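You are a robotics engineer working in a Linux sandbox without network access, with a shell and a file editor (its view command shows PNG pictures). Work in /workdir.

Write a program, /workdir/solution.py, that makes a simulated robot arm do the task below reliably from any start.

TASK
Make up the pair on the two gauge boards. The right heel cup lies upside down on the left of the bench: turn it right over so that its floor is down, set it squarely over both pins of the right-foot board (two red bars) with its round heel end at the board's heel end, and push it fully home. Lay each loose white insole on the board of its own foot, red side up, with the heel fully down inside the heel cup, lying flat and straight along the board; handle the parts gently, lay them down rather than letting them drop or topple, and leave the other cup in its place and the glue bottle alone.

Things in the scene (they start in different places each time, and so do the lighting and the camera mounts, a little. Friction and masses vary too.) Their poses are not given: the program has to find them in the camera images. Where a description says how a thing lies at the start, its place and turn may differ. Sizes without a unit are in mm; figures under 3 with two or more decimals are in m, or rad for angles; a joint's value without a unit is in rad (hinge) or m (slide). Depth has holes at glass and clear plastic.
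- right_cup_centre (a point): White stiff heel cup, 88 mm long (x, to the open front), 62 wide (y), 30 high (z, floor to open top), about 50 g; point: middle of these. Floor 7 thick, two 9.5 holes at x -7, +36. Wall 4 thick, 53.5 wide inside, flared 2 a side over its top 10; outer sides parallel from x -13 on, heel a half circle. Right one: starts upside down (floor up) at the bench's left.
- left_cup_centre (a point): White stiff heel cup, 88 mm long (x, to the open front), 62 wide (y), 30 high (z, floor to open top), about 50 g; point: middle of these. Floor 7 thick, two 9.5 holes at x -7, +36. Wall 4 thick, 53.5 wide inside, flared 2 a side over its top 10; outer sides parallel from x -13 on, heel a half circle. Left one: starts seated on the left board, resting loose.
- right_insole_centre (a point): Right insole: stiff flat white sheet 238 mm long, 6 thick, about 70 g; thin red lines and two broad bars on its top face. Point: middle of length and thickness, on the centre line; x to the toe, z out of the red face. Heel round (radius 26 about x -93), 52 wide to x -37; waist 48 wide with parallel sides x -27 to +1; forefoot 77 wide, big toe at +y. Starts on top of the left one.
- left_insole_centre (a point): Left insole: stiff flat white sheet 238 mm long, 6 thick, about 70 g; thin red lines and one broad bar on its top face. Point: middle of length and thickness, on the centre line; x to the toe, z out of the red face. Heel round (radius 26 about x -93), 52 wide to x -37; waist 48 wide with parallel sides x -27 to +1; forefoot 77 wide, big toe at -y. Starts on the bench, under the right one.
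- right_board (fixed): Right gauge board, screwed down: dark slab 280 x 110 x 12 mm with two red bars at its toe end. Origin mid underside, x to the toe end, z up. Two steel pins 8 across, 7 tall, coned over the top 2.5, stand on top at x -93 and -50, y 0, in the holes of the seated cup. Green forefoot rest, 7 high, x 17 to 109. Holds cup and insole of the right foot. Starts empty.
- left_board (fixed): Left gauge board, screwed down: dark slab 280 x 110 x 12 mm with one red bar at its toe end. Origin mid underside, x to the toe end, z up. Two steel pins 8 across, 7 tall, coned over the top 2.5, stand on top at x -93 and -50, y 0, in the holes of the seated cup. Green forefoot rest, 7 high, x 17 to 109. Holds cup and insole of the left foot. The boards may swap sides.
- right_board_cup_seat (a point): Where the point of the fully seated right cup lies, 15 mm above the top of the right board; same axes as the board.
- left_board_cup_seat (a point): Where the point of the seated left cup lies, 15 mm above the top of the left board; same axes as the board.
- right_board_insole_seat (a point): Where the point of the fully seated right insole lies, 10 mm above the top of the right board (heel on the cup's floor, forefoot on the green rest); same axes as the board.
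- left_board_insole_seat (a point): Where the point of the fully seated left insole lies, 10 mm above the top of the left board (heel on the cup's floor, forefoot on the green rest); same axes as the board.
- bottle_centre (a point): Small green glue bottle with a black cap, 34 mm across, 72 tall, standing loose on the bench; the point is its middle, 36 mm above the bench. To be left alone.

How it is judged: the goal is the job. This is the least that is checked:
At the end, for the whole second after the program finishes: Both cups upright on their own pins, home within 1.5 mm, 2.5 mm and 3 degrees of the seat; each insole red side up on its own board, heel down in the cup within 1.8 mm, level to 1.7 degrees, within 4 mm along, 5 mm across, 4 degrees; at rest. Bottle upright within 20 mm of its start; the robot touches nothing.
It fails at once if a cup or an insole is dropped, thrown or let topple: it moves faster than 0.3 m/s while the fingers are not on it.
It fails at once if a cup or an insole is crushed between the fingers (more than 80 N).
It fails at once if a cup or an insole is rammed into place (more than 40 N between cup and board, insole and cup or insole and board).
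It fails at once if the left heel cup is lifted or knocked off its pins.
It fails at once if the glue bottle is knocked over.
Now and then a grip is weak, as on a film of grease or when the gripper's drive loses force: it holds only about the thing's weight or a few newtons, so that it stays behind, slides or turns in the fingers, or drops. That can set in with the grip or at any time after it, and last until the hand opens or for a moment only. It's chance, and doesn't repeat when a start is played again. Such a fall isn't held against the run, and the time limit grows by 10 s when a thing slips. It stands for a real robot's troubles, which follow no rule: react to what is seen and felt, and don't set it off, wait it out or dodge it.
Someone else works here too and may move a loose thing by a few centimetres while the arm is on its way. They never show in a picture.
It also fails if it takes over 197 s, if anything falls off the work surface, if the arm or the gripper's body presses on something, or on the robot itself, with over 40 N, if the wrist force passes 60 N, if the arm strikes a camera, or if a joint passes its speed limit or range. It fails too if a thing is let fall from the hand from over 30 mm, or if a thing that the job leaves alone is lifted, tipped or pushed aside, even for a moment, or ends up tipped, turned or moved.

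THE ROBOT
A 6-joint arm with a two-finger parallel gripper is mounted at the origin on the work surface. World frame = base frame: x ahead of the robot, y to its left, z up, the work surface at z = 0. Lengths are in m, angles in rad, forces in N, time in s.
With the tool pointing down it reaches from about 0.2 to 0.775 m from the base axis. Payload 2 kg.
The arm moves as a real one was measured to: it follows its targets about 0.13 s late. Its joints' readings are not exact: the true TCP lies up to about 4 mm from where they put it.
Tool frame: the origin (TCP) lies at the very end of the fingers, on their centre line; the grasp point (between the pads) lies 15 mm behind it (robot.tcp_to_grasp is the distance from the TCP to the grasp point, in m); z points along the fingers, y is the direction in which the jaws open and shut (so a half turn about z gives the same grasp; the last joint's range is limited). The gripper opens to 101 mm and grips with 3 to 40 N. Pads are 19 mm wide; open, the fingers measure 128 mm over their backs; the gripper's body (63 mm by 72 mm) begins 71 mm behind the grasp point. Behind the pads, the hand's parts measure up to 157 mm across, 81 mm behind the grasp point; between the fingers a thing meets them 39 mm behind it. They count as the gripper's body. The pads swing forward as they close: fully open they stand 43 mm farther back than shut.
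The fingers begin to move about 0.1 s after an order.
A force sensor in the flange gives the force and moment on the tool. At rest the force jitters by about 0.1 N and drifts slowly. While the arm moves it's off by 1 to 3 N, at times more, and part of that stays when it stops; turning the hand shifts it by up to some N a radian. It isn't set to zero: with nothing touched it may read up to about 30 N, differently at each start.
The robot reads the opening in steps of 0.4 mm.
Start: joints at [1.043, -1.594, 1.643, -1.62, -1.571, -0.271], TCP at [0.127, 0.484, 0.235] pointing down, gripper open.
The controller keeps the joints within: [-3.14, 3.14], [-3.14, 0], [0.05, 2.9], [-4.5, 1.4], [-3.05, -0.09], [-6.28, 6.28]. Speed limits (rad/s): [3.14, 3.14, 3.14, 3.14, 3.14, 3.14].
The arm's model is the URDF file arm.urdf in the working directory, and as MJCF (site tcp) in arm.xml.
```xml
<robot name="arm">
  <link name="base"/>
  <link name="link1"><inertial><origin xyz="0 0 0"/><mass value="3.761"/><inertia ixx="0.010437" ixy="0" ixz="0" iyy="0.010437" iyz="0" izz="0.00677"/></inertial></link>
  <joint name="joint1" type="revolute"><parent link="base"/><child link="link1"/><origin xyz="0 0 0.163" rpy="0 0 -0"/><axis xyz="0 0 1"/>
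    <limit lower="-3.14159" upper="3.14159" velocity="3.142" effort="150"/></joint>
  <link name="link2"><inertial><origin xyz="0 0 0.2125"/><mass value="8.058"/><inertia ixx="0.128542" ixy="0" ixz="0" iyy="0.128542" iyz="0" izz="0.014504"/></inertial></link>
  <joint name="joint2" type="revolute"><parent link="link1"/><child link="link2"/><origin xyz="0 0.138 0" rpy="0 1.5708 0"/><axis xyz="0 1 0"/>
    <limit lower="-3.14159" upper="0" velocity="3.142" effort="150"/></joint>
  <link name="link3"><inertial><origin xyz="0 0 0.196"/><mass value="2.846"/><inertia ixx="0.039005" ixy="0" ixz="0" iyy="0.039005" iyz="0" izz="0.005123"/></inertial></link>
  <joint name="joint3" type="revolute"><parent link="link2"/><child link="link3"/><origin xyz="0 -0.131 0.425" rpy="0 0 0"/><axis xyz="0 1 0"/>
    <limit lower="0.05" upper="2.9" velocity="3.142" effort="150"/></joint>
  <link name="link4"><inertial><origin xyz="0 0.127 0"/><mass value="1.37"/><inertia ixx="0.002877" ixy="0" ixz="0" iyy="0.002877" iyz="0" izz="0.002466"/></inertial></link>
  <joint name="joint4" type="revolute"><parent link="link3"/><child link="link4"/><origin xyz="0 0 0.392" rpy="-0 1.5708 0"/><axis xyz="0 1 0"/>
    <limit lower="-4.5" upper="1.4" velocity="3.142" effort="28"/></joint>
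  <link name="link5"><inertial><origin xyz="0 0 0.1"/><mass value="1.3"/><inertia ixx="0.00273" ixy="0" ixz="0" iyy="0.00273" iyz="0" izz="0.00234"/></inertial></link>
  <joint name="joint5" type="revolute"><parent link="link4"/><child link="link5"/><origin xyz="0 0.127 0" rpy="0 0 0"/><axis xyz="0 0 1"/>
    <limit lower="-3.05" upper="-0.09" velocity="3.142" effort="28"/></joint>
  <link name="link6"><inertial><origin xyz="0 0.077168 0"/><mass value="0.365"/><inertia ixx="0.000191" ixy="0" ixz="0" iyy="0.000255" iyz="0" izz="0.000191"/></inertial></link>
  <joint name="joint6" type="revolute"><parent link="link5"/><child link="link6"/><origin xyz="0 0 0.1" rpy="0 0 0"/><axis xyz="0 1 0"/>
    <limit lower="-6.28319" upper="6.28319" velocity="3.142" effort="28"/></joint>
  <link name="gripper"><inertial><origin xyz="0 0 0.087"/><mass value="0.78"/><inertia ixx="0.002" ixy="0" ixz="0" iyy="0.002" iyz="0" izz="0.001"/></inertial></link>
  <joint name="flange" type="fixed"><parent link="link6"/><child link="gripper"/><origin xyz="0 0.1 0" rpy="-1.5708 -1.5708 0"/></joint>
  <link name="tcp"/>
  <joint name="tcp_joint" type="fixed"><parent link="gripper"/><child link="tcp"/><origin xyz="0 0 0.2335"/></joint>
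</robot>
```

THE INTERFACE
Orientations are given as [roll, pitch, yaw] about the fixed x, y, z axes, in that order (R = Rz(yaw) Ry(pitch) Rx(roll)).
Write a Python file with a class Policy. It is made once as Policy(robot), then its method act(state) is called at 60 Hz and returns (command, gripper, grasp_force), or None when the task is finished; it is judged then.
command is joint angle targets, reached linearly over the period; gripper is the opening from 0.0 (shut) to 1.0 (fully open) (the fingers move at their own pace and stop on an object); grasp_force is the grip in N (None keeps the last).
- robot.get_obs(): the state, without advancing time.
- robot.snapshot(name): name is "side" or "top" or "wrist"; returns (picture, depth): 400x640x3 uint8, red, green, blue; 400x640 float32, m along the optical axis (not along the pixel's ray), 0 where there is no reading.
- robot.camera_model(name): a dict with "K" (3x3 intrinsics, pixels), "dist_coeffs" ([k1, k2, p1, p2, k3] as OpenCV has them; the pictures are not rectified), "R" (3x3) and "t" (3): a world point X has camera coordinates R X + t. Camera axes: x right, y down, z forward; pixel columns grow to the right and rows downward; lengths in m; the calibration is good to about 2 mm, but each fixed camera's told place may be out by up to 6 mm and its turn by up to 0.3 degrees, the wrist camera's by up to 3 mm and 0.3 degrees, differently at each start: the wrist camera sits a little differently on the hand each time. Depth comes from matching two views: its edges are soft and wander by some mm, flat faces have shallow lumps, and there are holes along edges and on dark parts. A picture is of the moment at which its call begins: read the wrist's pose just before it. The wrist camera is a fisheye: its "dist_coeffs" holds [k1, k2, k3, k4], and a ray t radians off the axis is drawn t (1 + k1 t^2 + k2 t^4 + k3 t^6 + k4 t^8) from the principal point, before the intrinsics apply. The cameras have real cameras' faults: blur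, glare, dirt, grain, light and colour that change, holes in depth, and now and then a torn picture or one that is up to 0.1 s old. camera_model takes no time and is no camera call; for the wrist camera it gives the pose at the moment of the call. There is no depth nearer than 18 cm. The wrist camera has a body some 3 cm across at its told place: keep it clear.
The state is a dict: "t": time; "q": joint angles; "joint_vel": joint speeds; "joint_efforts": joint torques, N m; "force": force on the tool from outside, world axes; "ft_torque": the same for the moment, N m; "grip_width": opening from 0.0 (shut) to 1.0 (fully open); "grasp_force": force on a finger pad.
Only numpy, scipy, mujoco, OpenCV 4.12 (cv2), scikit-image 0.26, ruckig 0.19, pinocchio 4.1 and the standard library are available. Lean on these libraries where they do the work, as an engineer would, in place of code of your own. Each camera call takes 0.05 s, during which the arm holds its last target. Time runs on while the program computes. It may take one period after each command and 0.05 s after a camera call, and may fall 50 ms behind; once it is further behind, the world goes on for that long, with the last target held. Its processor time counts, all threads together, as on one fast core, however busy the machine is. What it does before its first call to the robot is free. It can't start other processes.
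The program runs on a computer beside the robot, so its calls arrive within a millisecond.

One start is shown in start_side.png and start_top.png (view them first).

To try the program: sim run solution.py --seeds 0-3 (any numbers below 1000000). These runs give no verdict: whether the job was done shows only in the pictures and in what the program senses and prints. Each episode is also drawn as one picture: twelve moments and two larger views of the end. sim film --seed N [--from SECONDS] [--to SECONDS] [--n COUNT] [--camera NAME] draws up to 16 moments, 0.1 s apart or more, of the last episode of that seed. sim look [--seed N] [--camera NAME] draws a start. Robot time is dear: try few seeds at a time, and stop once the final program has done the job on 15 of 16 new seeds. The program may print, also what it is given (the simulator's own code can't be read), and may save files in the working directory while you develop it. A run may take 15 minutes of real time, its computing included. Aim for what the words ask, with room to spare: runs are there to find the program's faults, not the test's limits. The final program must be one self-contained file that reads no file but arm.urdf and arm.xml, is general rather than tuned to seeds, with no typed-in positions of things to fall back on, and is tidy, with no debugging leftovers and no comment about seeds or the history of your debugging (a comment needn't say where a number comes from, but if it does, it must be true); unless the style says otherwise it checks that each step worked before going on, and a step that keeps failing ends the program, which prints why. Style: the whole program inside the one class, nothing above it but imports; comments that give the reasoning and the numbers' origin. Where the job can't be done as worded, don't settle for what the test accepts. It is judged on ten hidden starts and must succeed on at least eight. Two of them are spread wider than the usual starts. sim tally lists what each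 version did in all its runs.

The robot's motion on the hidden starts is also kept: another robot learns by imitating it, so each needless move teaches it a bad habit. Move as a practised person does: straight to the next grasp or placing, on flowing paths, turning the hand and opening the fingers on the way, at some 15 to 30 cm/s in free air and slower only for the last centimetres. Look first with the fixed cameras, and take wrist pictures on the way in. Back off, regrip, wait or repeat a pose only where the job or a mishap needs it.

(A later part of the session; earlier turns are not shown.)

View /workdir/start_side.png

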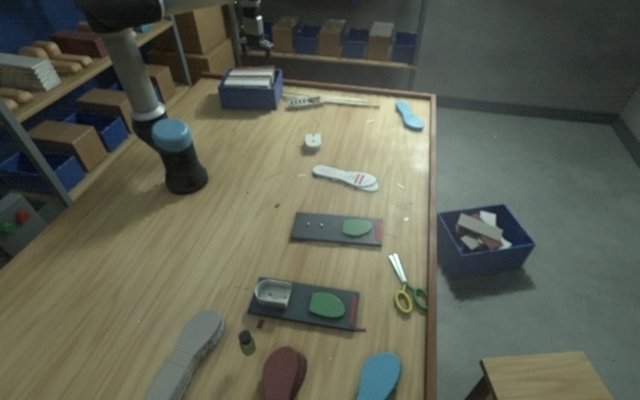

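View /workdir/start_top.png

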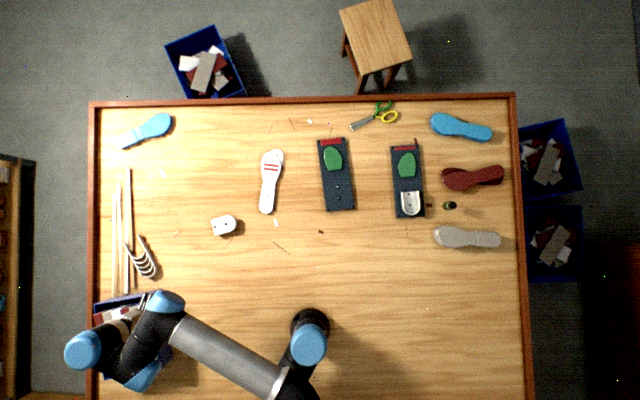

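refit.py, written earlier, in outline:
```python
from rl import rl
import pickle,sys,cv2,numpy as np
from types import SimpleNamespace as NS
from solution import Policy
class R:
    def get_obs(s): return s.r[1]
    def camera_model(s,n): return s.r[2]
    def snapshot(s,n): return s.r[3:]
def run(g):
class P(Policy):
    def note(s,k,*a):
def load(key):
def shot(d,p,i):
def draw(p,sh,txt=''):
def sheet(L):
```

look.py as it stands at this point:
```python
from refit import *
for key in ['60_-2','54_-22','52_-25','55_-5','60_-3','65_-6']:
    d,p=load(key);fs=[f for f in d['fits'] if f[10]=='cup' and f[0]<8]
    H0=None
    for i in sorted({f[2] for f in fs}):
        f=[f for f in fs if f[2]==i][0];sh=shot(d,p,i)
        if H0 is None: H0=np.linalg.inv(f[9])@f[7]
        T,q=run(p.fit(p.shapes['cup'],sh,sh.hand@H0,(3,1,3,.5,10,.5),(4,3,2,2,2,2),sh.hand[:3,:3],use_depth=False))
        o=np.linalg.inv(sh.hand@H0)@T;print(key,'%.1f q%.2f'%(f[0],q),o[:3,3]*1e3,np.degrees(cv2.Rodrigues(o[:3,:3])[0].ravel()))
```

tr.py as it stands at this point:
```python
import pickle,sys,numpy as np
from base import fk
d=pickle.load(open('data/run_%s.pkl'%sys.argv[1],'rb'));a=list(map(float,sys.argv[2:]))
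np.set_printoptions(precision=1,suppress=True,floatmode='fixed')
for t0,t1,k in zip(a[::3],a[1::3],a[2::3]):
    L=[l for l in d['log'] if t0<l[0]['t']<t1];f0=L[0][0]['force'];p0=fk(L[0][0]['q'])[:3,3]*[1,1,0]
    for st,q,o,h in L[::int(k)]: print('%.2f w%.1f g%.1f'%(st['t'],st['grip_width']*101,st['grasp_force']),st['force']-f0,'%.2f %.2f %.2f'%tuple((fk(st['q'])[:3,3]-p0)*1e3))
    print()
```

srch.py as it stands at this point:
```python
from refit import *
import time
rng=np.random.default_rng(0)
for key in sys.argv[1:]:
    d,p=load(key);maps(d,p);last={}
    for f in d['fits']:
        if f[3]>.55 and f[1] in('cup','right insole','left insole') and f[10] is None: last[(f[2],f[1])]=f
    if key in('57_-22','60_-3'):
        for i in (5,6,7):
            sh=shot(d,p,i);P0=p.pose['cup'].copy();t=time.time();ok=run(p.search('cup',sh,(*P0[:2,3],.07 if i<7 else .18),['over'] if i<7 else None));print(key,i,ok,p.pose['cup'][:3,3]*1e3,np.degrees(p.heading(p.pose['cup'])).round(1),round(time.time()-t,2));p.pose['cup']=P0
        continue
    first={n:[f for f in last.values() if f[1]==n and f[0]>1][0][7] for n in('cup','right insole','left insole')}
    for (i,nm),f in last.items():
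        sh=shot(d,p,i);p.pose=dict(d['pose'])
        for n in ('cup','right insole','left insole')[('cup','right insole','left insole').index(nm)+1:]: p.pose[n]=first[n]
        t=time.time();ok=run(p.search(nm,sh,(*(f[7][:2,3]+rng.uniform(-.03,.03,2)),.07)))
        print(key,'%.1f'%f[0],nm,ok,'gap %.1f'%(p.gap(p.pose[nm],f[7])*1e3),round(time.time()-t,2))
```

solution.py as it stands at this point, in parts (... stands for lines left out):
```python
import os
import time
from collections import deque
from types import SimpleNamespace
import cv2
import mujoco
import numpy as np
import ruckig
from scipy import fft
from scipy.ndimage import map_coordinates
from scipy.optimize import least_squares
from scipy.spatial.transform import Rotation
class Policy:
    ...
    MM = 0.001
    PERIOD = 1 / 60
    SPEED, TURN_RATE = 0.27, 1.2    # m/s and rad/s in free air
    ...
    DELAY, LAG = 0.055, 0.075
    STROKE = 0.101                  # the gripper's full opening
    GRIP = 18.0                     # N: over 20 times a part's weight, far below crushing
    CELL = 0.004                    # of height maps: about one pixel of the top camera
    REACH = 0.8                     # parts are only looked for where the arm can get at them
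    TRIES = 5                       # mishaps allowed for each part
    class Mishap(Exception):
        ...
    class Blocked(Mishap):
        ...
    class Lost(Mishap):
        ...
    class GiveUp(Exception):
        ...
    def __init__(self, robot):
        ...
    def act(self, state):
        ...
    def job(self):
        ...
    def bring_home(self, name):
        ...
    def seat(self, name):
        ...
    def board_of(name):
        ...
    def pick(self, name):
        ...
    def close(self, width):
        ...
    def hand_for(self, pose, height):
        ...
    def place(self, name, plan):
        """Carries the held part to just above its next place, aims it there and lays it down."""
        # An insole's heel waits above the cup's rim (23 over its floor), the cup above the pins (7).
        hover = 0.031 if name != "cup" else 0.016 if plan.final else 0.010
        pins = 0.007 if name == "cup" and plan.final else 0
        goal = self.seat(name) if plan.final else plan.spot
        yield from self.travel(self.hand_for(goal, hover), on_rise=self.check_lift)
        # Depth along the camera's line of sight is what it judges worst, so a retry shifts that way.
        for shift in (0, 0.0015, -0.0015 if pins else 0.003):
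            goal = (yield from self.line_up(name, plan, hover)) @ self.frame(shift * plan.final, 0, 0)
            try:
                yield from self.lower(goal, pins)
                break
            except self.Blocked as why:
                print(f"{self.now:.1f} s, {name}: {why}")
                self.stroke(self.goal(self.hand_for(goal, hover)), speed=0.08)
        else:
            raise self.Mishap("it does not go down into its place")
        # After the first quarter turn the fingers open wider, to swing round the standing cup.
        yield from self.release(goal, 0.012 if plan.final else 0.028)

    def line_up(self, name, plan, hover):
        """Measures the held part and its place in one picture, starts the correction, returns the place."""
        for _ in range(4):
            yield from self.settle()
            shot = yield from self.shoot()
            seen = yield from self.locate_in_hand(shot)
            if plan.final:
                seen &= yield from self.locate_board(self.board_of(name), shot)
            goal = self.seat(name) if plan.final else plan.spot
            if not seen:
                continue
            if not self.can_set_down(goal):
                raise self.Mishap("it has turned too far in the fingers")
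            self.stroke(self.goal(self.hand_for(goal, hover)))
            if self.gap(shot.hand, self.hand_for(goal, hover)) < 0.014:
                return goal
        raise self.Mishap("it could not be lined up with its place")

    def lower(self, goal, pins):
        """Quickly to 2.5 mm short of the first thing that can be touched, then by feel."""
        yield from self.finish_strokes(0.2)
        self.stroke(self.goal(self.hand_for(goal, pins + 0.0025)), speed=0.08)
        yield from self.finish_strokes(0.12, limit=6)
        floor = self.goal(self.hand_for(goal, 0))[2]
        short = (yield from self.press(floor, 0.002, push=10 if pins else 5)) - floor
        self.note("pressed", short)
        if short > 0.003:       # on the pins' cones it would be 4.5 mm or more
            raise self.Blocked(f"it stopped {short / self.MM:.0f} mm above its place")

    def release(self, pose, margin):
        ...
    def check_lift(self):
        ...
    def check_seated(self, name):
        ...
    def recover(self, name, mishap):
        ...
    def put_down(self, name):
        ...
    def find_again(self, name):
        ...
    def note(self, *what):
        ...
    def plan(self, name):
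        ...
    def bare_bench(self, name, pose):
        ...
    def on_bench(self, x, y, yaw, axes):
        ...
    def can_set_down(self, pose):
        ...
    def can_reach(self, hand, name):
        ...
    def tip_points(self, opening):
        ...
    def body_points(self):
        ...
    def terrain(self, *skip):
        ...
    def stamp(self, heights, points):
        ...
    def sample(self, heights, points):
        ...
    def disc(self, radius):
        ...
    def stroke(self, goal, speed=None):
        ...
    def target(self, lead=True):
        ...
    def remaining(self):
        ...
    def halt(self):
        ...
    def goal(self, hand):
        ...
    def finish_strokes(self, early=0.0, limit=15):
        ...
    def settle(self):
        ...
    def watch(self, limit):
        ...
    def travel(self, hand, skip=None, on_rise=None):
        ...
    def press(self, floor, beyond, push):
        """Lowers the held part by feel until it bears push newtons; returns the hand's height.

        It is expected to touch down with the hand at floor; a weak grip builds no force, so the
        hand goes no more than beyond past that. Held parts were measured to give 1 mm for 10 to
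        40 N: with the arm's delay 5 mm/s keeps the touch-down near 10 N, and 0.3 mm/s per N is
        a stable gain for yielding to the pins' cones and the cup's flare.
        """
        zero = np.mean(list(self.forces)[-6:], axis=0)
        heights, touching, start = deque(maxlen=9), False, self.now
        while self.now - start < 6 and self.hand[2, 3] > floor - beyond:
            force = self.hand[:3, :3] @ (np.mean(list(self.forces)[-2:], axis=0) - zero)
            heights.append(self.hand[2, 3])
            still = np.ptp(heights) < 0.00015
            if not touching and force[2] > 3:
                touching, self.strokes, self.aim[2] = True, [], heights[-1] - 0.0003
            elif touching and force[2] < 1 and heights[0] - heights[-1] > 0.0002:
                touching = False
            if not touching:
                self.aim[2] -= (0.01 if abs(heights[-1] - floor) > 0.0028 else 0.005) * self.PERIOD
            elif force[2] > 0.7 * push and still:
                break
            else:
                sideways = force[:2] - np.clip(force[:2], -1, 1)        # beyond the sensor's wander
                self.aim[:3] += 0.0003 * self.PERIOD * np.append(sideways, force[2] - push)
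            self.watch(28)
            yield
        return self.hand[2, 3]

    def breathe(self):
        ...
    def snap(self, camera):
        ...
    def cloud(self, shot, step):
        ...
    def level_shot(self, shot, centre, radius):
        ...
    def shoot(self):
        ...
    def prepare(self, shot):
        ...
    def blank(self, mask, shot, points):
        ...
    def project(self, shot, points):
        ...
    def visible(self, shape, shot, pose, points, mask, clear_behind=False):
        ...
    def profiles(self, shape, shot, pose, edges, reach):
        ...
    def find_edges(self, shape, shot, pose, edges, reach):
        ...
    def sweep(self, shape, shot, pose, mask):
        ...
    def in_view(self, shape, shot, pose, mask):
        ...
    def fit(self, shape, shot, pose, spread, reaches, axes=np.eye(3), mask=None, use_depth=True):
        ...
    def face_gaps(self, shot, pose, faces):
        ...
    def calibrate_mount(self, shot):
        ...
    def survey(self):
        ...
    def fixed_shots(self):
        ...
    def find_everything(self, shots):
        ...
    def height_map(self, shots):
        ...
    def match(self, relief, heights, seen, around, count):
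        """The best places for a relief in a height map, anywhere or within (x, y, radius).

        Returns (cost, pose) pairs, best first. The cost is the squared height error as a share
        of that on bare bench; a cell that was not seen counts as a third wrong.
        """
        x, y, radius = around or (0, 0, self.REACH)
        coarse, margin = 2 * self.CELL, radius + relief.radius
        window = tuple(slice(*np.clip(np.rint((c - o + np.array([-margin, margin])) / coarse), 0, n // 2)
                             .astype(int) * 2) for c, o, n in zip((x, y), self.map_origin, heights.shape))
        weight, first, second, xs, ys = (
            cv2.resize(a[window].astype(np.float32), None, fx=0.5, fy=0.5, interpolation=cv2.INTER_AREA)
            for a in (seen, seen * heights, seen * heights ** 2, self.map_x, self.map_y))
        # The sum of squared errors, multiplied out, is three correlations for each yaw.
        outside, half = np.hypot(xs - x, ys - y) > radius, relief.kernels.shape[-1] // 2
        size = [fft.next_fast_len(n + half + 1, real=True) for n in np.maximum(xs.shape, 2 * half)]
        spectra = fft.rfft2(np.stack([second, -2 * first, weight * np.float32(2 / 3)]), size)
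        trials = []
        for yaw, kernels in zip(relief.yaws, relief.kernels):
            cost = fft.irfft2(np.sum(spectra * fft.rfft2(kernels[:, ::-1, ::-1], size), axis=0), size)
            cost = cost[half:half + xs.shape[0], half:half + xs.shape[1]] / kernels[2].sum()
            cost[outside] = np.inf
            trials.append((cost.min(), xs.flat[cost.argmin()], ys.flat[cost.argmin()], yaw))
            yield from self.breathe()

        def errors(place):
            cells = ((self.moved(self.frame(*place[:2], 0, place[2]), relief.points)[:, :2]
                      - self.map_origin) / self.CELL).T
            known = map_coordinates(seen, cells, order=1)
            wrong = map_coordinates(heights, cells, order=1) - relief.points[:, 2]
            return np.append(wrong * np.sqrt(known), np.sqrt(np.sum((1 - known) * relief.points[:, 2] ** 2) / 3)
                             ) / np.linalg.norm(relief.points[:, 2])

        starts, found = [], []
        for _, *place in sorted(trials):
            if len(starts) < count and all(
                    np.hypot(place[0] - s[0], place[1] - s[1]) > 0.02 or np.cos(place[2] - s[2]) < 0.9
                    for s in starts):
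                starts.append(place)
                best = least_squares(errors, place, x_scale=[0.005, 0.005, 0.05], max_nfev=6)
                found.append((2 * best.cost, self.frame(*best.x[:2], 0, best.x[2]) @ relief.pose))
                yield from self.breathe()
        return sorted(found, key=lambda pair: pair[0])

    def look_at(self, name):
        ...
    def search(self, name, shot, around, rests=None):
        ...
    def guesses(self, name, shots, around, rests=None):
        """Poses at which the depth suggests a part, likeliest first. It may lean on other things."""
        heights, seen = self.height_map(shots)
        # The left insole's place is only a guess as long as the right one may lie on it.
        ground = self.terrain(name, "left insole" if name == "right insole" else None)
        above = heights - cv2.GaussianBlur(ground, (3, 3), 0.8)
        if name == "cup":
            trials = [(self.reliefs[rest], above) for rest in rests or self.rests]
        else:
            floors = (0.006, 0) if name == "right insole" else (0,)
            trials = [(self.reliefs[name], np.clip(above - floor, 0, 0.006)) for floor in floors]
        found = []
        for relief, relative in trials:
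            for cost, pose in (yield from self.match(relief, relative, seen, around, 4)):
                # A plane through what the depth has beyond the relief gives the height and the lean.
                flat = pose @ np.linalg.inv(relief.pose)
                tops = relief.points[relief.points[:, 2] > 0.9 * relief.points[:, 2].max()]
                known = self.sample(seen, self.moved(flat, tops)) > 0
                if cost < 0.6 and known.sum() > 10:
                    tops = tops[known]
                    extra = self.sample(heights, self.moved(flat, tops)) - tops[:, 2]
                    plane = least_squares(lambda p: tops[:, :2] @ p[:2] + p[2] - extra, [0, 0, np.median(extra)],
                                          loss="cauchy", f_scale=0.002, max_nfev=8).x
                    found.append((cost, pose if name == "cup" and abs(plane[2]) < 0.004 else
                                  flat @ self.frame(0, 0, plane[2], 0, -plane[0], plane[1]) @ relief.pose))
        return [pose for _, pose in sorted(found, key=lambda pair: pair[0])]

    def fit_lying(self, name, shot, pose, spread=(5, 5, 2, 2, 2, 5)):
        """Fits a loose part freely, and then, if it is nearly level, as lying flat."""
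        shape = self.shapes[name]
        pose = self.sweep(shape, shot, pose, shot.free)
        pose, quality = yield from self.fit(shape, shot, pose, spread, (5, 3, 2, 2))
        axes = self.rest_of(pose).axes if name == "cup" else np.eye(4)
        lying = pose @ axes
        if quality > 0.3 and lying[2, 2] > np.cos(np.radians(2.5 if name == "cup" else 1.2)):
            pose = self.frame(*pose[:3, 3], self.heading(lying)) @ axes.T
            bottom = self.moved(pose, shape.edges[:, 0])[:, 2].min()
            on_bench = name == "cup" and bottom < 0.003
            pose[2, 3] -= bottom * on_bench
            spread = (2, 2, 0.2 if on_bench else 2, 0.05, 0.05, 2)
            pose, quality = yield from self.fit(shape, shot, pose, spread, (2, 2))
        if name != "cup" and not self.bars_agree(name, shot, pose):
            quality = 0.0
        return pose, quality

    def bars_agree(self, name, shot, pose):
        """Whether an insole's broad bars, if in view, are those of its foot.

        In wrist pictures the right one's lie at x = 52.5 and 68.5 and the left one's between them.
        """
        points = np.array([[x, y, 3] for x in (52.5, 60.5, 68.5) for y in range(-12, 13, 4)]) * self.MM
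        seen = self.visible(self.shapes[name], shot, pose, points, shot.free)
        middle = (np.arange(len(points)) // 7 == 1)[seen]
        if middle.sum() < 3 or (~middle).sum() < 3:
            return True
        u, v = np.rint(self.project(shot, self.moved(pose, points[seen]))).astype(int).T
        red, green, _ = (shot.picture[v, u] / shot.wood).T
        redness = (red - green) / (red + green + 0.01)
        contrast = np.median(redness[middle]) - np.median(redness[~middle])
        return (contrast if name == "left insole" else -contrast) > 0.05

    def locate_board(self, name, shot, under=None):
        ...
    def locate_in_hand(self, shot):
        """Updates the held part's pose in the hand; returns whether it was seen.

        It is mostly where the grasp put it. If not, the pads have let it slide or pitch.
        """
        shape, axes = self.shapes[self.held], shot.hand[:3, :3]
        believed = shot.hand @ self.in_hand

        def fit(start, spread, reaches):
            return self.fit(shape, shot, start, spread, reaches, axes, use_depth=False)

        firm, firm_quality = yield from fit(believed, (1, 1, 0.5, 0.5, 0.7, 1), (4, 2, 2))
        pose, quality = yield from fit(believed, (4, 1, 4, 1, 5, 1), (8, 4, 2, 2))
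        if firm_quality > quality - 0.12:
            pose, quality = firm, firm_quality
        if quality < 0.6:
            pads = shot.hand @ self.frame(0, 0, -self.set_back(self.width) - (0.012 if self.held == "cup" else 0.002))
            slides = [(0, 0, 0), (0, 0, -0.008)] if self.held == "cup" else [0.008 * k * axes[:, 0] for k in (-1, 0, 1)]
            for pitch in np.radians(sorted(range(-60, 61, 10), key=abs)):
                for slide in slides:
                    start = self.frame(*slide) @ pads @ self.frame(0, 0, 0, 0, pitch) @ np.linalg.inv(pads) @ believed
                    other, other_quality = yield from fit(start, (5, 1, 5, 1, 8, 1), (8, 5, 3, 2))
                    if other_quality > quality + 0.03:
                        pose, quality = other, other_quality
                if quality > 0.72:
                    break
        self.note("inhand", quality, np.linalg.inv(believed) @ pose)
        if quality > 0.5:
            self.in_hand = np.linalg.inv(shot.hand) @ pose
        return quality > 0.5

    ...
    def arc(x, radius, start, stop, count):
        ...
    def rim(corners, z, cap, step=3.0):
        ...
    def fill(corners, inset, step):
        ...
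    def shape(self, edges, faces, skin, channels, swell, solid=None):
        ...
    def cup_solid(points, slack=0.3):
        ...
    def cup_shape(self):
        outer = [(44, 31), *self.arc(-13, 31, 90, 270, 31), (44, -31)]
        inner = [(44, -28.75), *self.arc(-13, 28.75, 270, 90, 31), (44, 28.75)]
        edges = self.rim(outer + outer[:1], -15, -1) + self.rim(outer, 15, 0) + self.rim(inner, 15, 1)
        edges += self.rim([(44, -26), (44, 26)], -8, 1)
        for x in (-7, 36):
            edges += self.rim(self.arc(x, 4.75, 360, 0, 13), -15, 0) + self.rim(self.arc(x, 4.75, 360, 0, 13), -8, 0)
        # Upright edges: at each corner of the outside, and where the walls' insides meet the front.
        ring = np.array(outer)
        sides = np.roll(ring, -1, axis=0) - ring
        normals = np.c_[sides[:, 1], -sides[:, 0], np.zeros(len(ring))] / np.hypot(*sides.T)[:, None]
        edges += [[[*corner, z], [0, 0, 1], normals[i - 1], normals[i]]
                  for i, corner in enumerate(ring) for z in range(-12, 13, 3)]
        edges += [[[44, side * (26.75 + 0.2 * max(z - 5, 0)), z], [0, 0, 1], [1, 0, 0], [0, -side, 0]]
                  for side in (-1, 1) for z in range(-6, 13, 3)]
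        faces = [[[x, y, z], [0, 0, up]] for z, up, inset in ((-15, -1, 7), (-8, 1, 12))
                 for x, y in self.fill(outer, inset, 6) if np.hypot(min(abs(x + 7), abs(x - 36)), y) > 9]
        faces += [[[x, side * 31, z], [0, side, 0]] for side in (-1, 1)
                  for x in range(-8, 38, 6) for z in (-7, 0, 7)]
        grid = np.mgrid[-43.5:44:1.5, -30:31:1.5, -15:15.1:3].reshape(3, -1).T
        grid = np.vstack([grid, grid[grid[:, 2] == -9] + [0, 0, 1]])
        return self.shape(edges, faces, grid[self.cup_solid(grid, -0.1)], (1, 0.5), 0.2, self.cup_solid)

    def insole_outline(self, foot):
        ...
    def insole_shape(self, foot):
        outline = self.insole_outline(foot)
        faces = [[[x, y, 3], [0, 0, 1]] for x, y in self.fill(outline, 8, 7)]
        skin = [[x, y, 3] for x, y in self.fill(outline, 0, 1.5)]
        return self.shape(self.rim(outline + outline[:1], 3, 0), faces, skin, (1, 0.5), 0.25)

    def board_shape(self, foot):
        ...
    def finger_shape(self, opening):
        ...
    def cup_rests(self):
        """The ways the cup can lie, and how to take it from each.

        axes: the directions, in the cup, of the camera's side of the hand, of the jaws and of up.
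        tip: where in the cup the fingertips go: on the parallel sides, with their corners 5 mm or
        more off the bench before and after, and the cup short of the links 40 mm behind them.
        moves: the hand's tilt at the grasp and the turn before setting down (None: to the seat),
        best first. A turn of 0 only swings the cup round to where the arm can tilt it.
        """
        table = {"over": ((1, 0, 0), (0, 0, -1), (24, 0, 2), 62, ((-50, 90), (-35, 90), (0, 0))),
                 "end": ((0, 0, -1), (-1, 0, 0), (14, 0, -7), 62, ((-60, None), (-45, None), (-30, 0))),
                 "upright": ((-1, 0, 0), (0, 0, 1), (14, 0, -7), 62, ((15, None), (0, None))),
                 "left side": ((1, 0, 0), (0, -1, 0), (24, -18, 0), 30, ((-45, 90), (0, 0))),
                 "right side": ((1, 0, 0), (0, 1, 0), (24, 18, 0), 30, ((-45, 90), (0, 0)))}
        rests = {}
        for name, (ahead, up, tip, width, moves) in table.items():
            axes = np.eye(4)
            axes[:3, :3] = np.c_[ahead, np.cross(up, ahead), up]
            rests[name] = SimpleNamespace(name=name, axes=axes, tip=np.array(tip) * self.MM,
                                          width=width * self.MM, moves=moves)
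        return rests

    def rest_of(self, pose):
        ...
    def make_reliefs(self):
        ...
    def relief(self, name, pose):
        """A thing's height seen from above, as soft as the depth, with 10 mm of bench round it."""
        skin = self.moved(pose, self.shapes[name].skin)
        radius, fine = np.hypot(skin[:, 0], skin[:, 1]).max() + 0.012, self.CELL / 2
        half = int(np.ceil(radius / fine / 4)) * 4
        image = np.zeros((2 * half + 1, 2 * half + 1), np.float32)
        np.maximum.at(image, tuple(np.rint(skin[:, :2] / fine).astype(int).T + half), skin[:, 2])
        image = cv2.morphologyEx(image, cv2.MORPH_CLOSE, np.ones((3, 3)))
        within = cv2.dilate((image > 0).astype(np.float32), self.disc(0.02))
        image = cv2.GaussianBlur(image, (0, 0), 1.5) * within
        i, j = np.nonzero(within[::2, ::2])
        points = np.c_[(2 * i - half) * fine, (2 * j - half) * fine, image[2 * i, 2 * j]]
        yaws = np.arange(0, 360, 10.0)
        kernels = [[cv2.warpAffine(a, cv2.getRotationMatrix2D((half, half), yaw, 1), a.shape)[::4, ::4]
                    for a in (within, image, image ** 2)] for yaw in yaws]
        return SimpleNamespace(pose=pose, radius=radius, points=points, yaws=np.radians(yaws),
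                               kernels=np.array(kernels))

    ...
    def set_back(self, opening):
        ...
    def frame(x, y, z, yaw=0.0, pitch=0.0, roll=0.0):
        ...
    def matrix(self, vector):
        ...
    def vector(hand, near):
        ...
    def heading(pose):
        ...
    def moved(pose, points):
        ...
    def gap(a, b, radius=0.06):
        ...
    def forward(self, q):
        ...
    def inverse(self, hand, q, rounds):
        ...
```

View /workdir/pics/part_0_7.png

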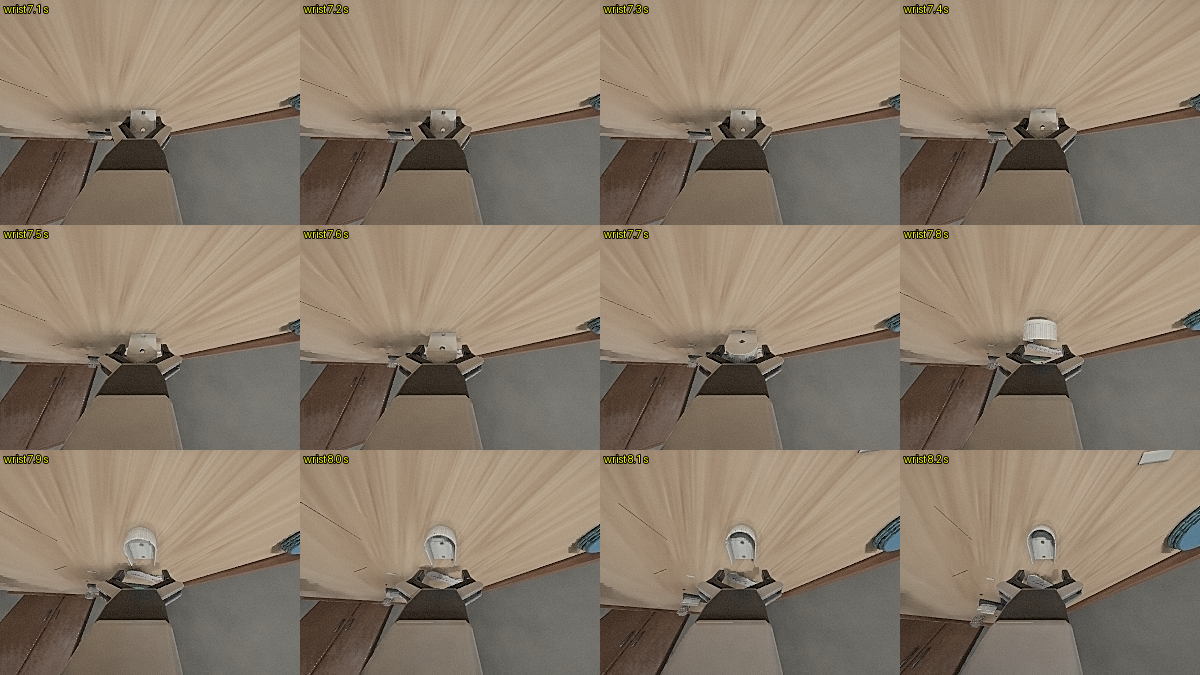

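```bash
cd /workdir; mkdir -p keep; cp data/run_60_-2.pkl keep/run_top.pkl; cp data/raw_60_-2_0.pkl keep/raw_top_0.pkl; cp data/raw_60_-2_30.pkl keep/ 2>/dev/null; cat > look.py <<'E'
from refit import *
import copy
L=[]
for key in ['60_-2','54_-22','52_-25','55_-5','60_-3','65_-6','52_-21','56_-22']:
    d,p=load(key);r=p.rests['over'];h=r.axes@p.matrix([0,0,0,0,np.radians(-50),0]);h[:3,3]=r.tip+h[:3,2]*p.set_back(.062);H0=np.linalg.inv(h)
    idx=[i for i,r in enumerate(d['raw']) if r[0]=='wrist' and r[1]['grasp_force']>5 and r[1]['t']<8]
    A=p.shapes['cup'];B=copy.copy(A);B.edges=A.edges.copy();e=B.edges;hole=(np.abs(e[:,0,1])<.006)&(e[:,0,0]>-.015)&(e[:,0,0]<.042)
    e[hole,3]=np.where(e[hole,0,2:]<-.01,[0,0,-1],[0,0,1]);B.marked=np.all(e[:,2]==e[:,3],1)
    for i in idx:
        sh=shot(d,p,i);s=''
        for S in (A,B):
            for reach in [(4,3,2,2,2),(2,2,2,2)]:
                T,q=run(p.fit(S,sh,sh.hand@H0,(3,1,3,.5,8,.5),reach,sh.hand[:3,:3],use_depth=False))
                o=np.linalg.inv(sh.hand@H0)@T;s+=' | q%.2f x%5.1f z%5.1f p%5.1f'%(q,o[0,3]*1e3,o[2,3]*1e3,np.degrees(cv2.Rodrigues(o[:3,:3])[0][1,0]))
        print(key.ljust(7),s)
        im=sh.picture[170:290,240:360];im=cv2.resize(np.clip(im*(130/im.mean()),0,255).astype('u1')[...,::-1],None,fx=4,fy=4,interpolation=cv2.INTER_CUBIC)
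        run(p.fit(B,sh,sh.hand@H0,(1,1,.5,.5,.1,.5),(3,2,2),sh.hand[:3,:3],use_depth=False))
        for u,g in zip(p.project(sh,p.moved(p.last[2],p.last[4][:,0])),p.last[5]): cv2.circle(im,tuple(int(v) for v in (u-[240,170]+.5)*4),1,(0,200,0) if g else (0,0,255),-1)
        L.append(im)
sheet(L[:12])
E
python look.py
```

View /workdir/pics/m.png

```text
60_-2    | q0.78 x -0.3 z -1.2 p  1.7 | q0.76 x -0.4 z -1.4 p  1.5 | q0.75 x -0.0 z -0.3 p  2.7 | q0.68 x -0.2 z -0.8 p  2.0
60_-2    | q0.70 x -0.1 z  2.0 p  6.8 | q0.65 x -0.5 z  1.3 p  5.7 | q0.83 x -0.6 z  1.0 p  4.5 | q0.79 x -0.4 z  1.5 p  5.9
54_-22   | q0.71 x -0.4 z -1.1 p  0.3 | q0.75 x -0.4 z -1.1 p  0.2 | q0.80 x -0.2 z -0.2 p  1.3 | q0.74 x -0.1 z  0.0 p  1.5
54_-22   | q0.74 x -0.3 z  0.3 p  3.9 | q0.72 x -0.3 z -0.7 p  0.5 | q0.85 x -0.1 z  0.8 p  4.2 | q0.83 x -0.2 z -0.3 p  0.8
52_-25   | q0.83 x -0.6 z -1.9 p -1.2 | q0.78 x -0.5 z -1.2 p -0.3 | q0.85 x -0.0 z  0.2 p  1.4 | q0.83 x -0.2 z -0.1 p  0.6
52_-25   | q0.81 x  0.1 z  0.3 p  1.0 | q0.75 x  0.1 z  0.5 p  1.3 | q0.87 x -0.0 z  0.0 p  0.9 | q0.93 x  0.0 z  0.2 p  1.0
55_-5    | q0.78 x -0.2 z -1.0 p  0.1 | q0.84 x -0.2 z -1.0 p -0.2 | q0.79 x  0.3 z  0.4 p  1.3 | q0.79 x  0.3 z  0.5 p  1.4
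55_-5    | q0.72 x -0.3 z -0.4 p  0.0 | q0.74 x -0.3 z -0.4 p -0.0 | q0.80 x -0.1 z  0.2 p  0.5 | q0.83 x  0.1 z  0.7 p  0.7
60_-3    | q0.81 x -1.0 z -2.7 p -0.3 | q0.83 x -0.9 z -2.3 p  0.5 | q0.79 x -0.5 z -1.1 p  1.9 | q0.75 x -0.4 z -0.8 p  2.2
60_-3    | q0.76 x -0.4 z  0.1 p  5.7 | q0.74 x -0.5 z -1.1 p  1.6 | q0.79 x -0.6 z -0.9 p  2.2 | q0.92 x -0.5 z -1.0 p  1.6
65_-6    | q0.81 x -0.8 z -2.0 p -0.4 | q0.77 x -0.8 z -2.1 p -0.5 | q0.89 x -0.3 z -0.5 p  1.5 | q0.87 x -0.2 z -0.2 p  1.6
65_-6    | q0.79 x  0.1 z -0.2 p  1.7 | q0.77 x  0.0 z -0.4 p  1.6 | q0.93 x -0.0 z -0.4 p  1.7 | q0.87 x -0.0 z -0.5 p  1.5
52_-21   | q0.71 x -0.8 z -1.8 p -0.4 | q0.74 x -0.7 z -1.6 p -0.4 | q0.91 x -0.3 z -0.5 p  0.4 | q0.83 x -0.4 z -0.5 p  0.7
52_-21   | q0.77 x -0.3 z -0.8 p  0.4 | q0.80 x -0.5 z -1.3 p  0.1 | q0.91 x -0.4 z -1.0 p  0.2 | q0.91 x -0.4 z -0.9 p  0.3
56_-22   | q0.77 x -0.2 z -0.9 p  0.1 | q0.78 x -0.3 z -0.9 p  0.4 | q0.87 x  0.1 z  0.1 p  1.5 | q0.81 x  0.1 z  0.3 p  1.8
56_-22   | q0.78 x  0.1 z  0.3 p  1.3 | q0.79 x  0.1 z  0.3 p  1.3 | q0.87 x -0.1 z -0.1 p  1.0 | q0.87 x -0.1 z -0.1 p  0.9
```

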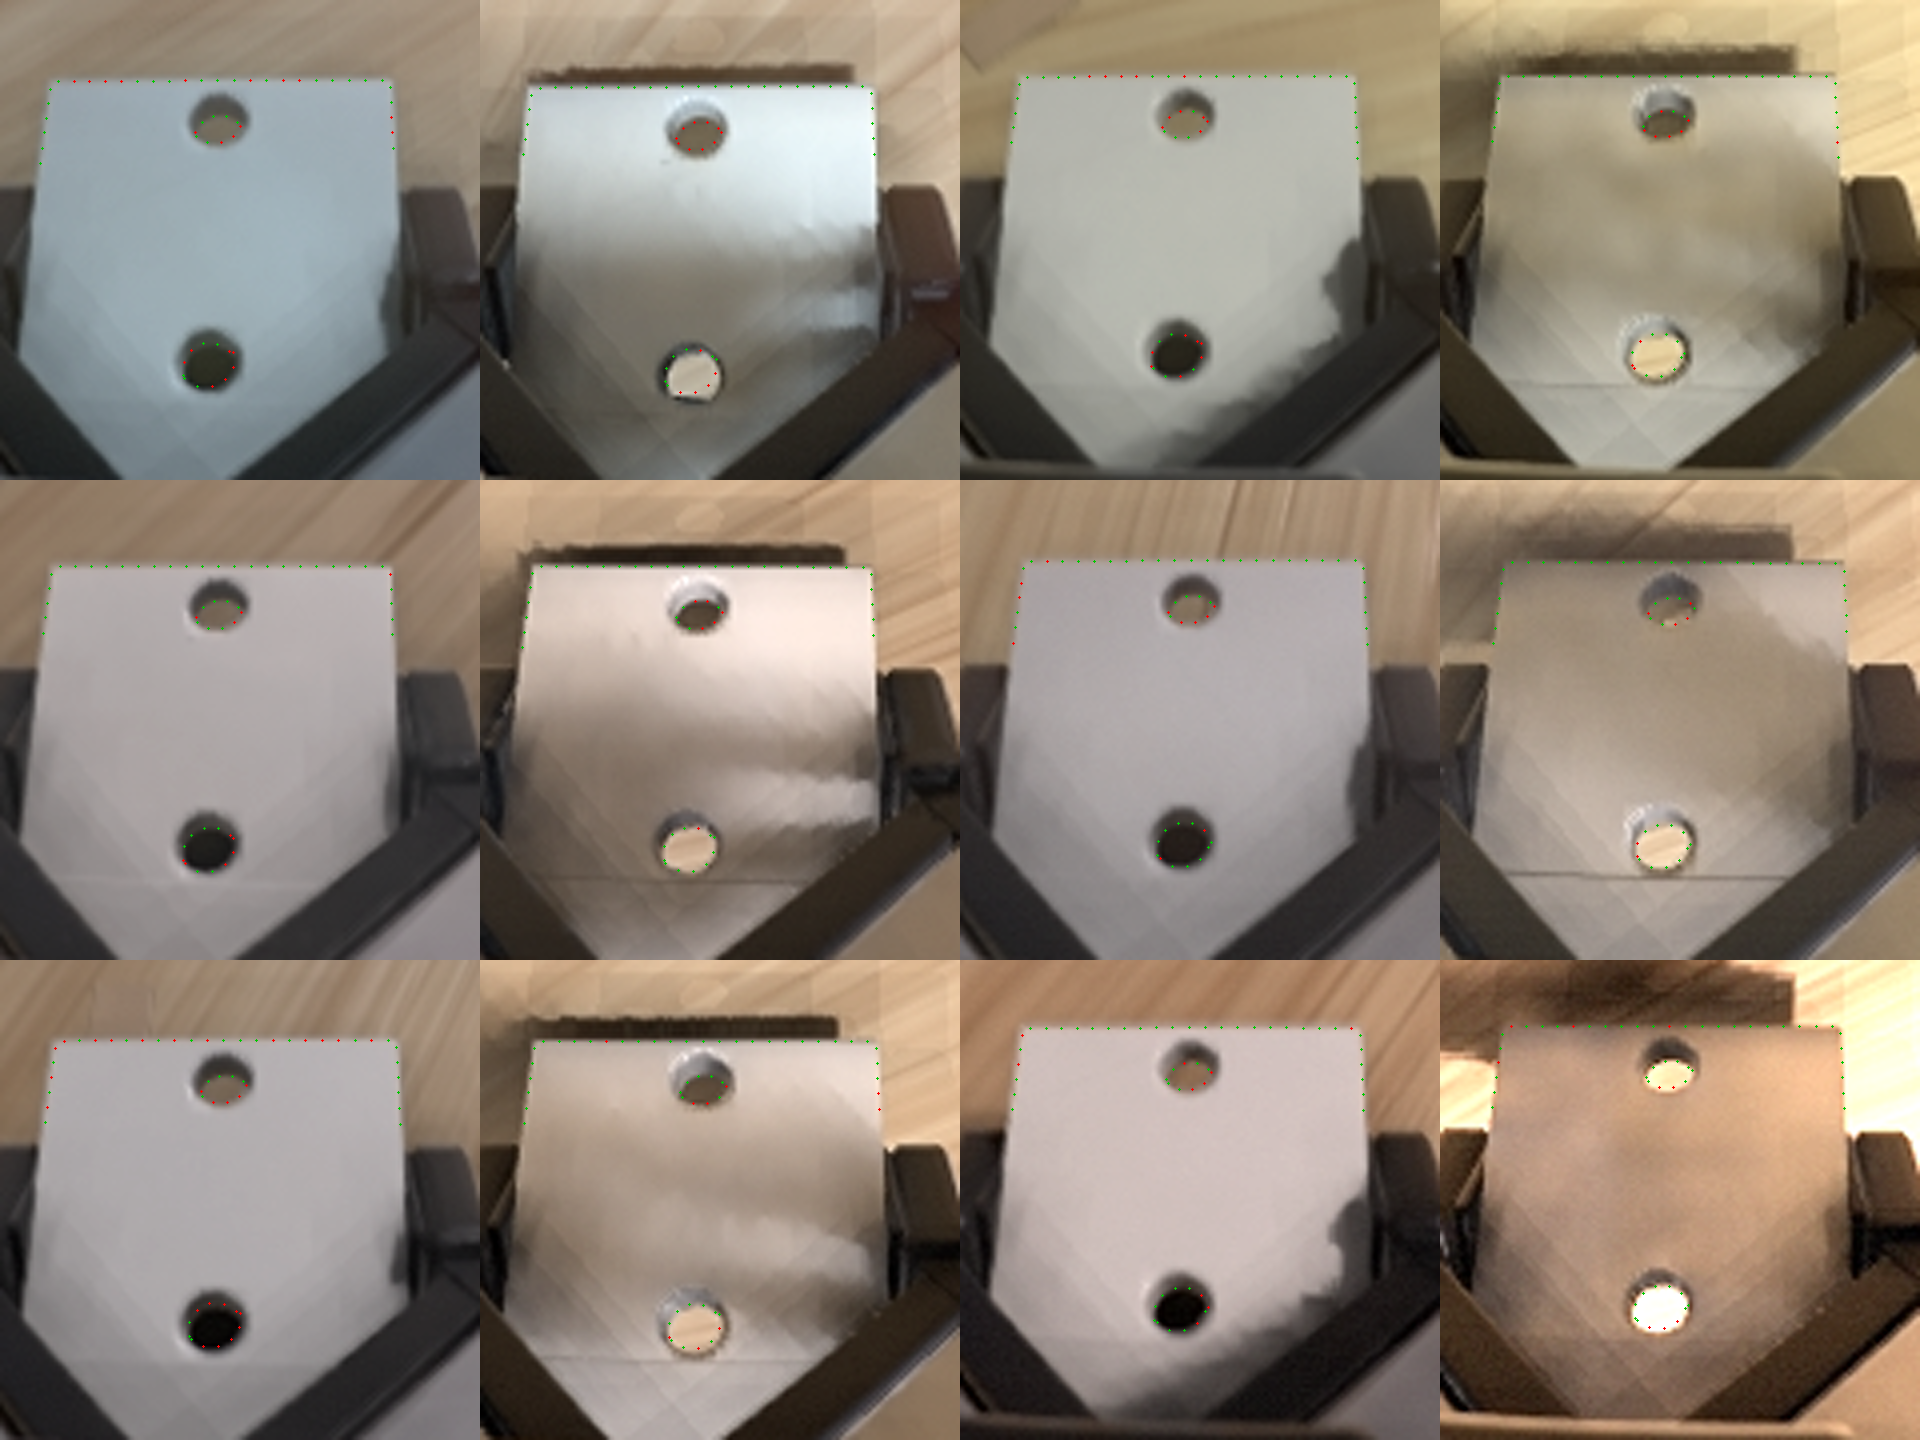

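```bash
cd /workdir; python tr.py 60_-3 27.7 28.4 2; cat > look.py <<'E'
from refit import *
d,p=load('60_-2');maps(d,p);L=[]
i=[i for i,r in enumerate(d['raw']) if r[1]['t']>11][0]
sh=shot(d,p,i);h,s=p.height_map([sh]);c=p.pose['cup'][:2,3];I,J=np.rint((c-p.map_origin)/p.CELL).astype(int)
f=lambda h:cv2.applyColorMap(np.clip(h/.04*200+40,0,255).astype('u1'),cv2.COLORMAP_JET)
a=f(h);a[s==0]=0;L=[a[I-30:I+30,J-30:J+30]]
for r in p.rests: print(r,[(float(round(c,2)),T[:2,3]*1e3,int(np.degrees(p.heading(T@p.rests[r].axes)))) for c,T in run(p.match(p.reliefs[r],h,s,(*c,.18),4))])
for g in run(p.guesses('cup',[sh],(*c,.18))): print(p.rest_of(g).name,g[:3,3]*1e3,g[2,:3],run(p.fit_lying('cup',sh,g,(6,6,3,5,5,6)))[1])
cv2.imwrite('pics/m.png',cv2.resize(np.hstack(L),None,fx=8,fy=8,interpolation=0))
E
python look.py
```

View /workdir/pics/m.png

```text
27.71 w46.9 g22.5 [0.0 0.0 0.0] 0.00 0.00 41.24
27.74 w46.9 g22.5 [ 0.1  1.0 -0.5] 0.13 0.11 39.48
27.77 w46.9 g22.5 [-1.3 -0.4  0.5] 0.15 0.11 37.30
27.81 w46.9 g22.5 [-0.1 -0.3 -0.1] 0.18 0.10 34.80
27.84 w46.9 g22.5 [-0.5  0.8 -0.4] 0.14 0.08 32.10
27.88 w46.9 g22.5 [-0.2  1.0 -1.3] 0.14 0.11 29.36
27.91 w46.9 g22.5 [ 0.1  1.9 -1.2] 0.15 0.10 26.69
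27.94 w46.9 g22.5 [ 0.6  0.9 -1.6] 0.16 0.12 24.03
27.98 w46.9 g22.6 [ 0.3 -0.0 -1.1] 0.13 0.16 21.45
28.01 w46.9 g22.6 [-0.4  1.0 -1.2] 0.18 0.13 19.29
28.04 w46.9 g22.7 [-1.0  1.3  0.2] 0.17 0.13 17.40
28.07 w46.9 g22.7 [-0.4  0.5  0.0] 0.21 0.12 16.10
28.11 w46.9 g22.7 [-0.6  0.7  0.6] 0.18 0.12 15.28
28.14 w46.9 g23.3 [-1.6  1.9  6.5] 0.23 0.09 14.82
28.18 w46.9 g23.2 [-1.1  1.7  6.7] 0.40 -0.03 14.78
28.21 w46.9 g23.1 [-1.2  1.1  5.5] 0.46 -0.07 14.76
28.24 w46.9 g22.9 [-1.0  1.1  4.0] 0.43 -0.09 14.77
28.27 w46.9 g22.9 [-0.8  0.6  3.2] 0.48 -0.07 14.83
28.31 w46.9 g22.8 [-0.3  0.8  2.6] 0.44 -0.07 14.80
28.34 w46.9 g22.8 [-0.5  0.8  2.5] 0.46 -0.10 14.85
28.38 w46.9 g22.8 [-0.3  0.6  2.4] 0.47 -0.06 14.83

over [(0.34, array([669.99, 188.82]), -14), (0.34, array([669.95, 194.58]), 20), (0.34, array([678.56, 201.72]), -149), (0.34, array([663.13, 184.03]), -38)]
end [(0.33, array([1119.56, -410.55]), 177), (0.33, array([684.18, 209.3 ]), 123), (0.33, array([680.65, 194.22]), 87), (0.33, array([677.98, 209.04]), -57)]
upright [(0.33, array([690.03, 204.6 ]), -159), (0.37, array([669.1 , 191.65]), -172), (0.39, array([570.4 , 202.13]), 0), (0.39, array([663.63, 186.3 ]), 52)]
left side [(0.33, array([692.84, 215.75]), -151), (0.33, array([699.6 , 211.13]), 37), (0.33, array([687.16, 196.29]), -125), (0.33, array([684.92, 193.87]), 63)]
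right side [(0.33, array([692.84, 215.75]), -151), (0.33, array([699.6 , 211.13]), 37), (0.33, array([687.16, 196.29]), -125), (0.33, array([684.92, 193.87]), 63)]
```

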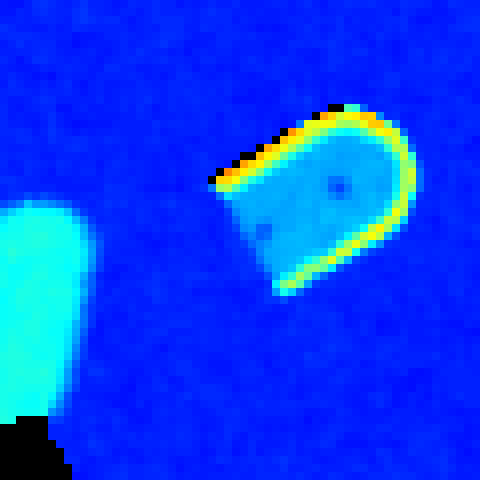

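```bash
cd /workdir; python - <<'E'
exec(open('ed.py').read())
# search
between("        weight, first, second, xs, ys = (","        # The sum of squared errors",'''        weight, first, xs, ys = (
            cv2.resize(a[window].astype(np.float32), None, fx=0.5, fy=0.5, interpolation=cv2.INTER_AREA)
            for a in (seen, seen * heights, self.map_x, self.map_y))
        second = first ** 2 / np.maximum(weight, 0.1)
''')
rep("weight * np.float32(2 / 3)]","weight / 2]")
rep("relief.points[:, 2] ** 2) / 3)","relief.points[:, 2] ** 2) / 2)")
rep("counts as a third wrong","counts as half wrong")
between("                # A plane through what the depth","        return [pose for _, pose",'''                if cost < 0.48:
                    found.append((cost, self.leaning(relief, pose, heights, seen)))
''')
rep('''    def fit_lying(self''','''    def leaning(self, relief, pose, heights, seen):
        """A matched pose, raised and tilted onto the depth measured on the relief's flat tops."""
        place = pose @ np.linalg.inv(relief.pose)
        flats = relief.flats[self.sample(seen, self.moved(place, relief.flats)) > 0]
        if len(flats) < 20:
            return pose
        extra = self.sample(heights, self.moved(place, flats)) - flats[:, 2]
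        plane = least_squares(lambda p: flats[:, :2] @ p[:2] + p[2] - extra, [0, 0, np.median(extra)],
                              loss="soft_l1", f_scale=0.001, max_nfev=10).x
        return place @ self.frame(0, 0, plane[2], 0, -np.arctan(plane[0]), np.arctan(plane[1])) @ relief.pose

    def fit_lying(self''')
rep('''        yaws = np.arange(0, 360, 10.0)
''','''        step = cv2.morphologyEx(image, cv2.MORPH_GRADIENT, np.ones((3, 3)))[2 * i, 2 * j]
        flats = points[(points[:, 2] > 0.005) & (step < 0.0006)]
        image, yaws = cv2.blur(image, (3, 3)), np.arange(0, 360, 10.0)
''')
rep("points=points, yaws=np.radians(yaws),\n                               kernels","points=points, flats=flats,\n                               yaws=np.radians(yaws), kernels")
rep("self.rim(self.arc(x, 4.75, 360, 0, 13), -15, 0)","self.rim(self.arc(x, 4.75, 360, 0, 13), -15, -1)")
# grasps at the centre of mass
rep("(24, 0, 2), 62","(12, 0, 2), 62")
s=s.replace("(14, 0, -7)","(8, 0, -6)").replace("(24, -18, 0)","(16, -18, 0)").replace("(24, 18, 0)","(16, 18, 0)")
rep('''        tip: where in the cup the fingertips go: on the parallel sides, with their corners 5 mm or
        more off the bench before and after, and the cup short of the links 40 mm behind them.
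''','''        tip: where in the cup the fingertips go. That puts the pads on the parallel sides by the
        centre of mass (x 0, z -7 by its volume), so a weak grip hardly lets it swing; the tips' corners
        stay 4 mm or more off the bench, and the cup short of the links 40 mm behind them.
''')
# bars
rep('''        return self.shape(self.rim(outline + outline[:1], 3, 0), faces, skin''','''        edges = self.rim(outline + outline[:1], 3, 0)
        for x in self.BARS[foot]:
            edges += self.rim([(x - 4, -21), (x - 4, 21)], 3, 0) + self.rim([(x + 4, 21), (x + 4, -21)], 3, 0)
        return self.shape(edges, faces, skin''')
rep("    TRIES = 5 ","    BARS = {1: (53, 69), -1: (61,)}  # mm: x of the right and left insoles' 8 mm bars, from wrist pictures\n    TRIES = 5 ")
rep('''if in view, are those of its foot.

        In wrist pictures the right one's lie at x = 52.5 and 68.5 and the left one's between them.
        """''','''if in view, are those of its foot."""''')
rep("for x in (52.5, 60.5, 68.5) for y","for x in self.BARS[-1] + self.BARS[1] for y")
rep("(np.arange(len(points)) // 7 == 1)[seen]","(np.arange(len(points)) < 7)[seen]")
# in hand
between("        firm, firm_quality =","        if quality < 0.6:",'''        # A freer fit is noisier, so it must differ clearly or agree clearly better to be preferred.
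        pose, quality = yield from fit(believed, (1, 1, 0.5, 0.5, 0.7, 1), (3, 2, 2))
        for reaches, margin in (((2, 2, 2, 2), -0.02), ((8, 4, 2, 2), 0.08)):
            other, other_quality = yield from fit(believed, (3, 1, 3, 0.5, 8, 1), reaches)
            if other_quality > quality + margin and self.gap(other, pose) > 0.003:
                pose, quality = other, other_quality
''')
between("        # Depth along the camera's line of sight","    def line_up",'''        for tweak in self.tweaks(name, plan):
            goal = yield from self.line_up(name, plan, hover)
            try:
                yield from self.lower(goal @ tweak, pins, 0.003 if plan.final else 0.0016)
                break
            except self.Blocked as why:
                print(f"{self.now:.1f} s, {name}: {why}")
                self.stroke(self.goal(self.hand_for(goal, hover)), speed=0.08)
        else:
            raise self.Mishap("it does not go down into its place")
        # After the first quarter turn the fingers open wider, to swing round the standing cup.
        yield from self.release(goal, 0.012 if plan.final else 0.028)

    def tweaks(self, name, plan):
        """Changes to the part's goal for the first try at laying it down and for each retry."""
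        if plan.final:      # the camera judges worst along the board, which it looks along
            return [self.frame(x * self.MM, 0, 0) for x in ((0, 1.5, -1.5) if name == "cup" else (0, 1.5, 2.5))]
        if self.rest_of(plan.spot).name != "end":
            return [self.frame(0, 0, 0)] * 2
        # Standing, the cup has its weight 8 mm from the floor's edge and 42 up. It may be let go
        # leaning 10 degrees that way, but from 2.5 the other way it rocks back and over. So it is
        # stood on the floor's edge; if the rim touches first, it stops high and is leant further.
        edge = self.frame(0.044, 0, -0.015)
        return [edge @ self.frame(0, 0, 0, 0, -np.radians(lean)) @ np.linalg.inv(edge) for lean in (1.5, 5.5, 9)]

''')
rep("def lower(self, goal, pins):","def lower(self, goal, pins, slack):")
rep("push=10 if pins else 5)","push=10 if pins else 7)")
rep("        if short > 0.003:       # on the pins' cones it would be 4.5 mm or more\n","        if short > slack:\n")
rep('''"""Quickly to 2.5 mm short of the first thing that can be touched, then by feel."""''','''"""Quickly to 3 mm short of the first thing that can be touched, then by feel to within slack."""''')
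rep("pins + 0.0025","pins + 0.003")
rep("elif force[2] > 0.7 * push and still:","elif (force[2] > 0.7 * push and still) or (force[2] > 2.5 and heights[-1] < floor - 0.0005):")
save()
E
python - <<'E'
from refit import *
p=P(R());r=p.rests['over'];sp=p.on_bench(.5,0,0,r.axes@p.frame(0,0,0,0,-np.pi/2));print(sp)
e=p.frame(.044,0,-.015);T=sp@e@p.frame(0,0,0,0,-np.radians(5))@np.linalg.inv(e);print(p.moved(T,[[.044,0,-.015],[.044,0,.015]])*1e3)
E
python look.py | tail -9; python srch.py 54_-22 65_-6 52_-21 | grep -v True
```

```text
[[ 0.    0.   -1.    0.5 ]
 [ 0.   -1.    0.    0.  ]
 [-1.    0.   -0.    0.04]
 [ 0.    0.    0.    1.  ]]
[[515.     0.     0.  ]
 [485.11   0.     2.61]]
over [(0.38, array([571.25, 205.37]), -13), (0.38, array([587.59, 201.88]), 170), (0.38, array([583.85, 203.01]), 174), (0.4, array([583.83, 200.94]), 3)]
end [(0.5, array([795.08, 810.36]), -128), (0.5, array([684.26, 209.36]), 123), (0.5, array([1056.83,  144.12]), 57), (0.5, array([678.6 , 201.79]), -79)]
upright [(0.24, array([516.97, 358.1 ]), 122), (0.39, array([570.4 , 202.13]), 0), (0.42, array([589.67, 200.73]), -179), (0.42, array([565.46, 198.45]), 124)]
left side [(0.5, array([695.3 , 214.32]), 31), (0.5, array([692.9 , 217.85]), -152), (0.5, array([683.1 , 197.47]), -117), (0.5, array([671.99, 192.86]), 0)]
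right side [(0.5, array([695.3 , 214.32]), 31), (0.5, array([692.9 , 217.85]), -152), (0.5, array([683.1 , 197.47]), -117), (0.5, array([671.99, 192.86]), 0)]
upright [516.81 358.05  15.17] [0.   0.01 1.  ] 0.8823529411764706
over [513.65 360.48  -7.42] [-0.01  0.02 -1.  ] 0.0
over [512.53 354.33  -6.79] [-0.   -0.09 -1.  ] 0.03614457831325301
54_-22 9.4 cup False gap 844.2 0.56
65_-6 9.7 cup False gap 652.0 0.44
65_-6 16.6 cup False gap 0.0 0.25
52_-21 10.4 cup False gap 650.2 0.72
52_-21 17.4 cup False gap 1.3 0.49
52_-21 24.5 right insole False gap 2.8 0.54
52_-21 25.4 right insole False gap 3.3 0.47
52_-21 29.6 right insole False gap 3.0 0.57
52_-21 29.8 right insole False gap 2.1 0.56
52_-21 29.9 right insole False gap 3.1 0.53
52_-21 41.5 left insole False gap 0.0 0.33
```

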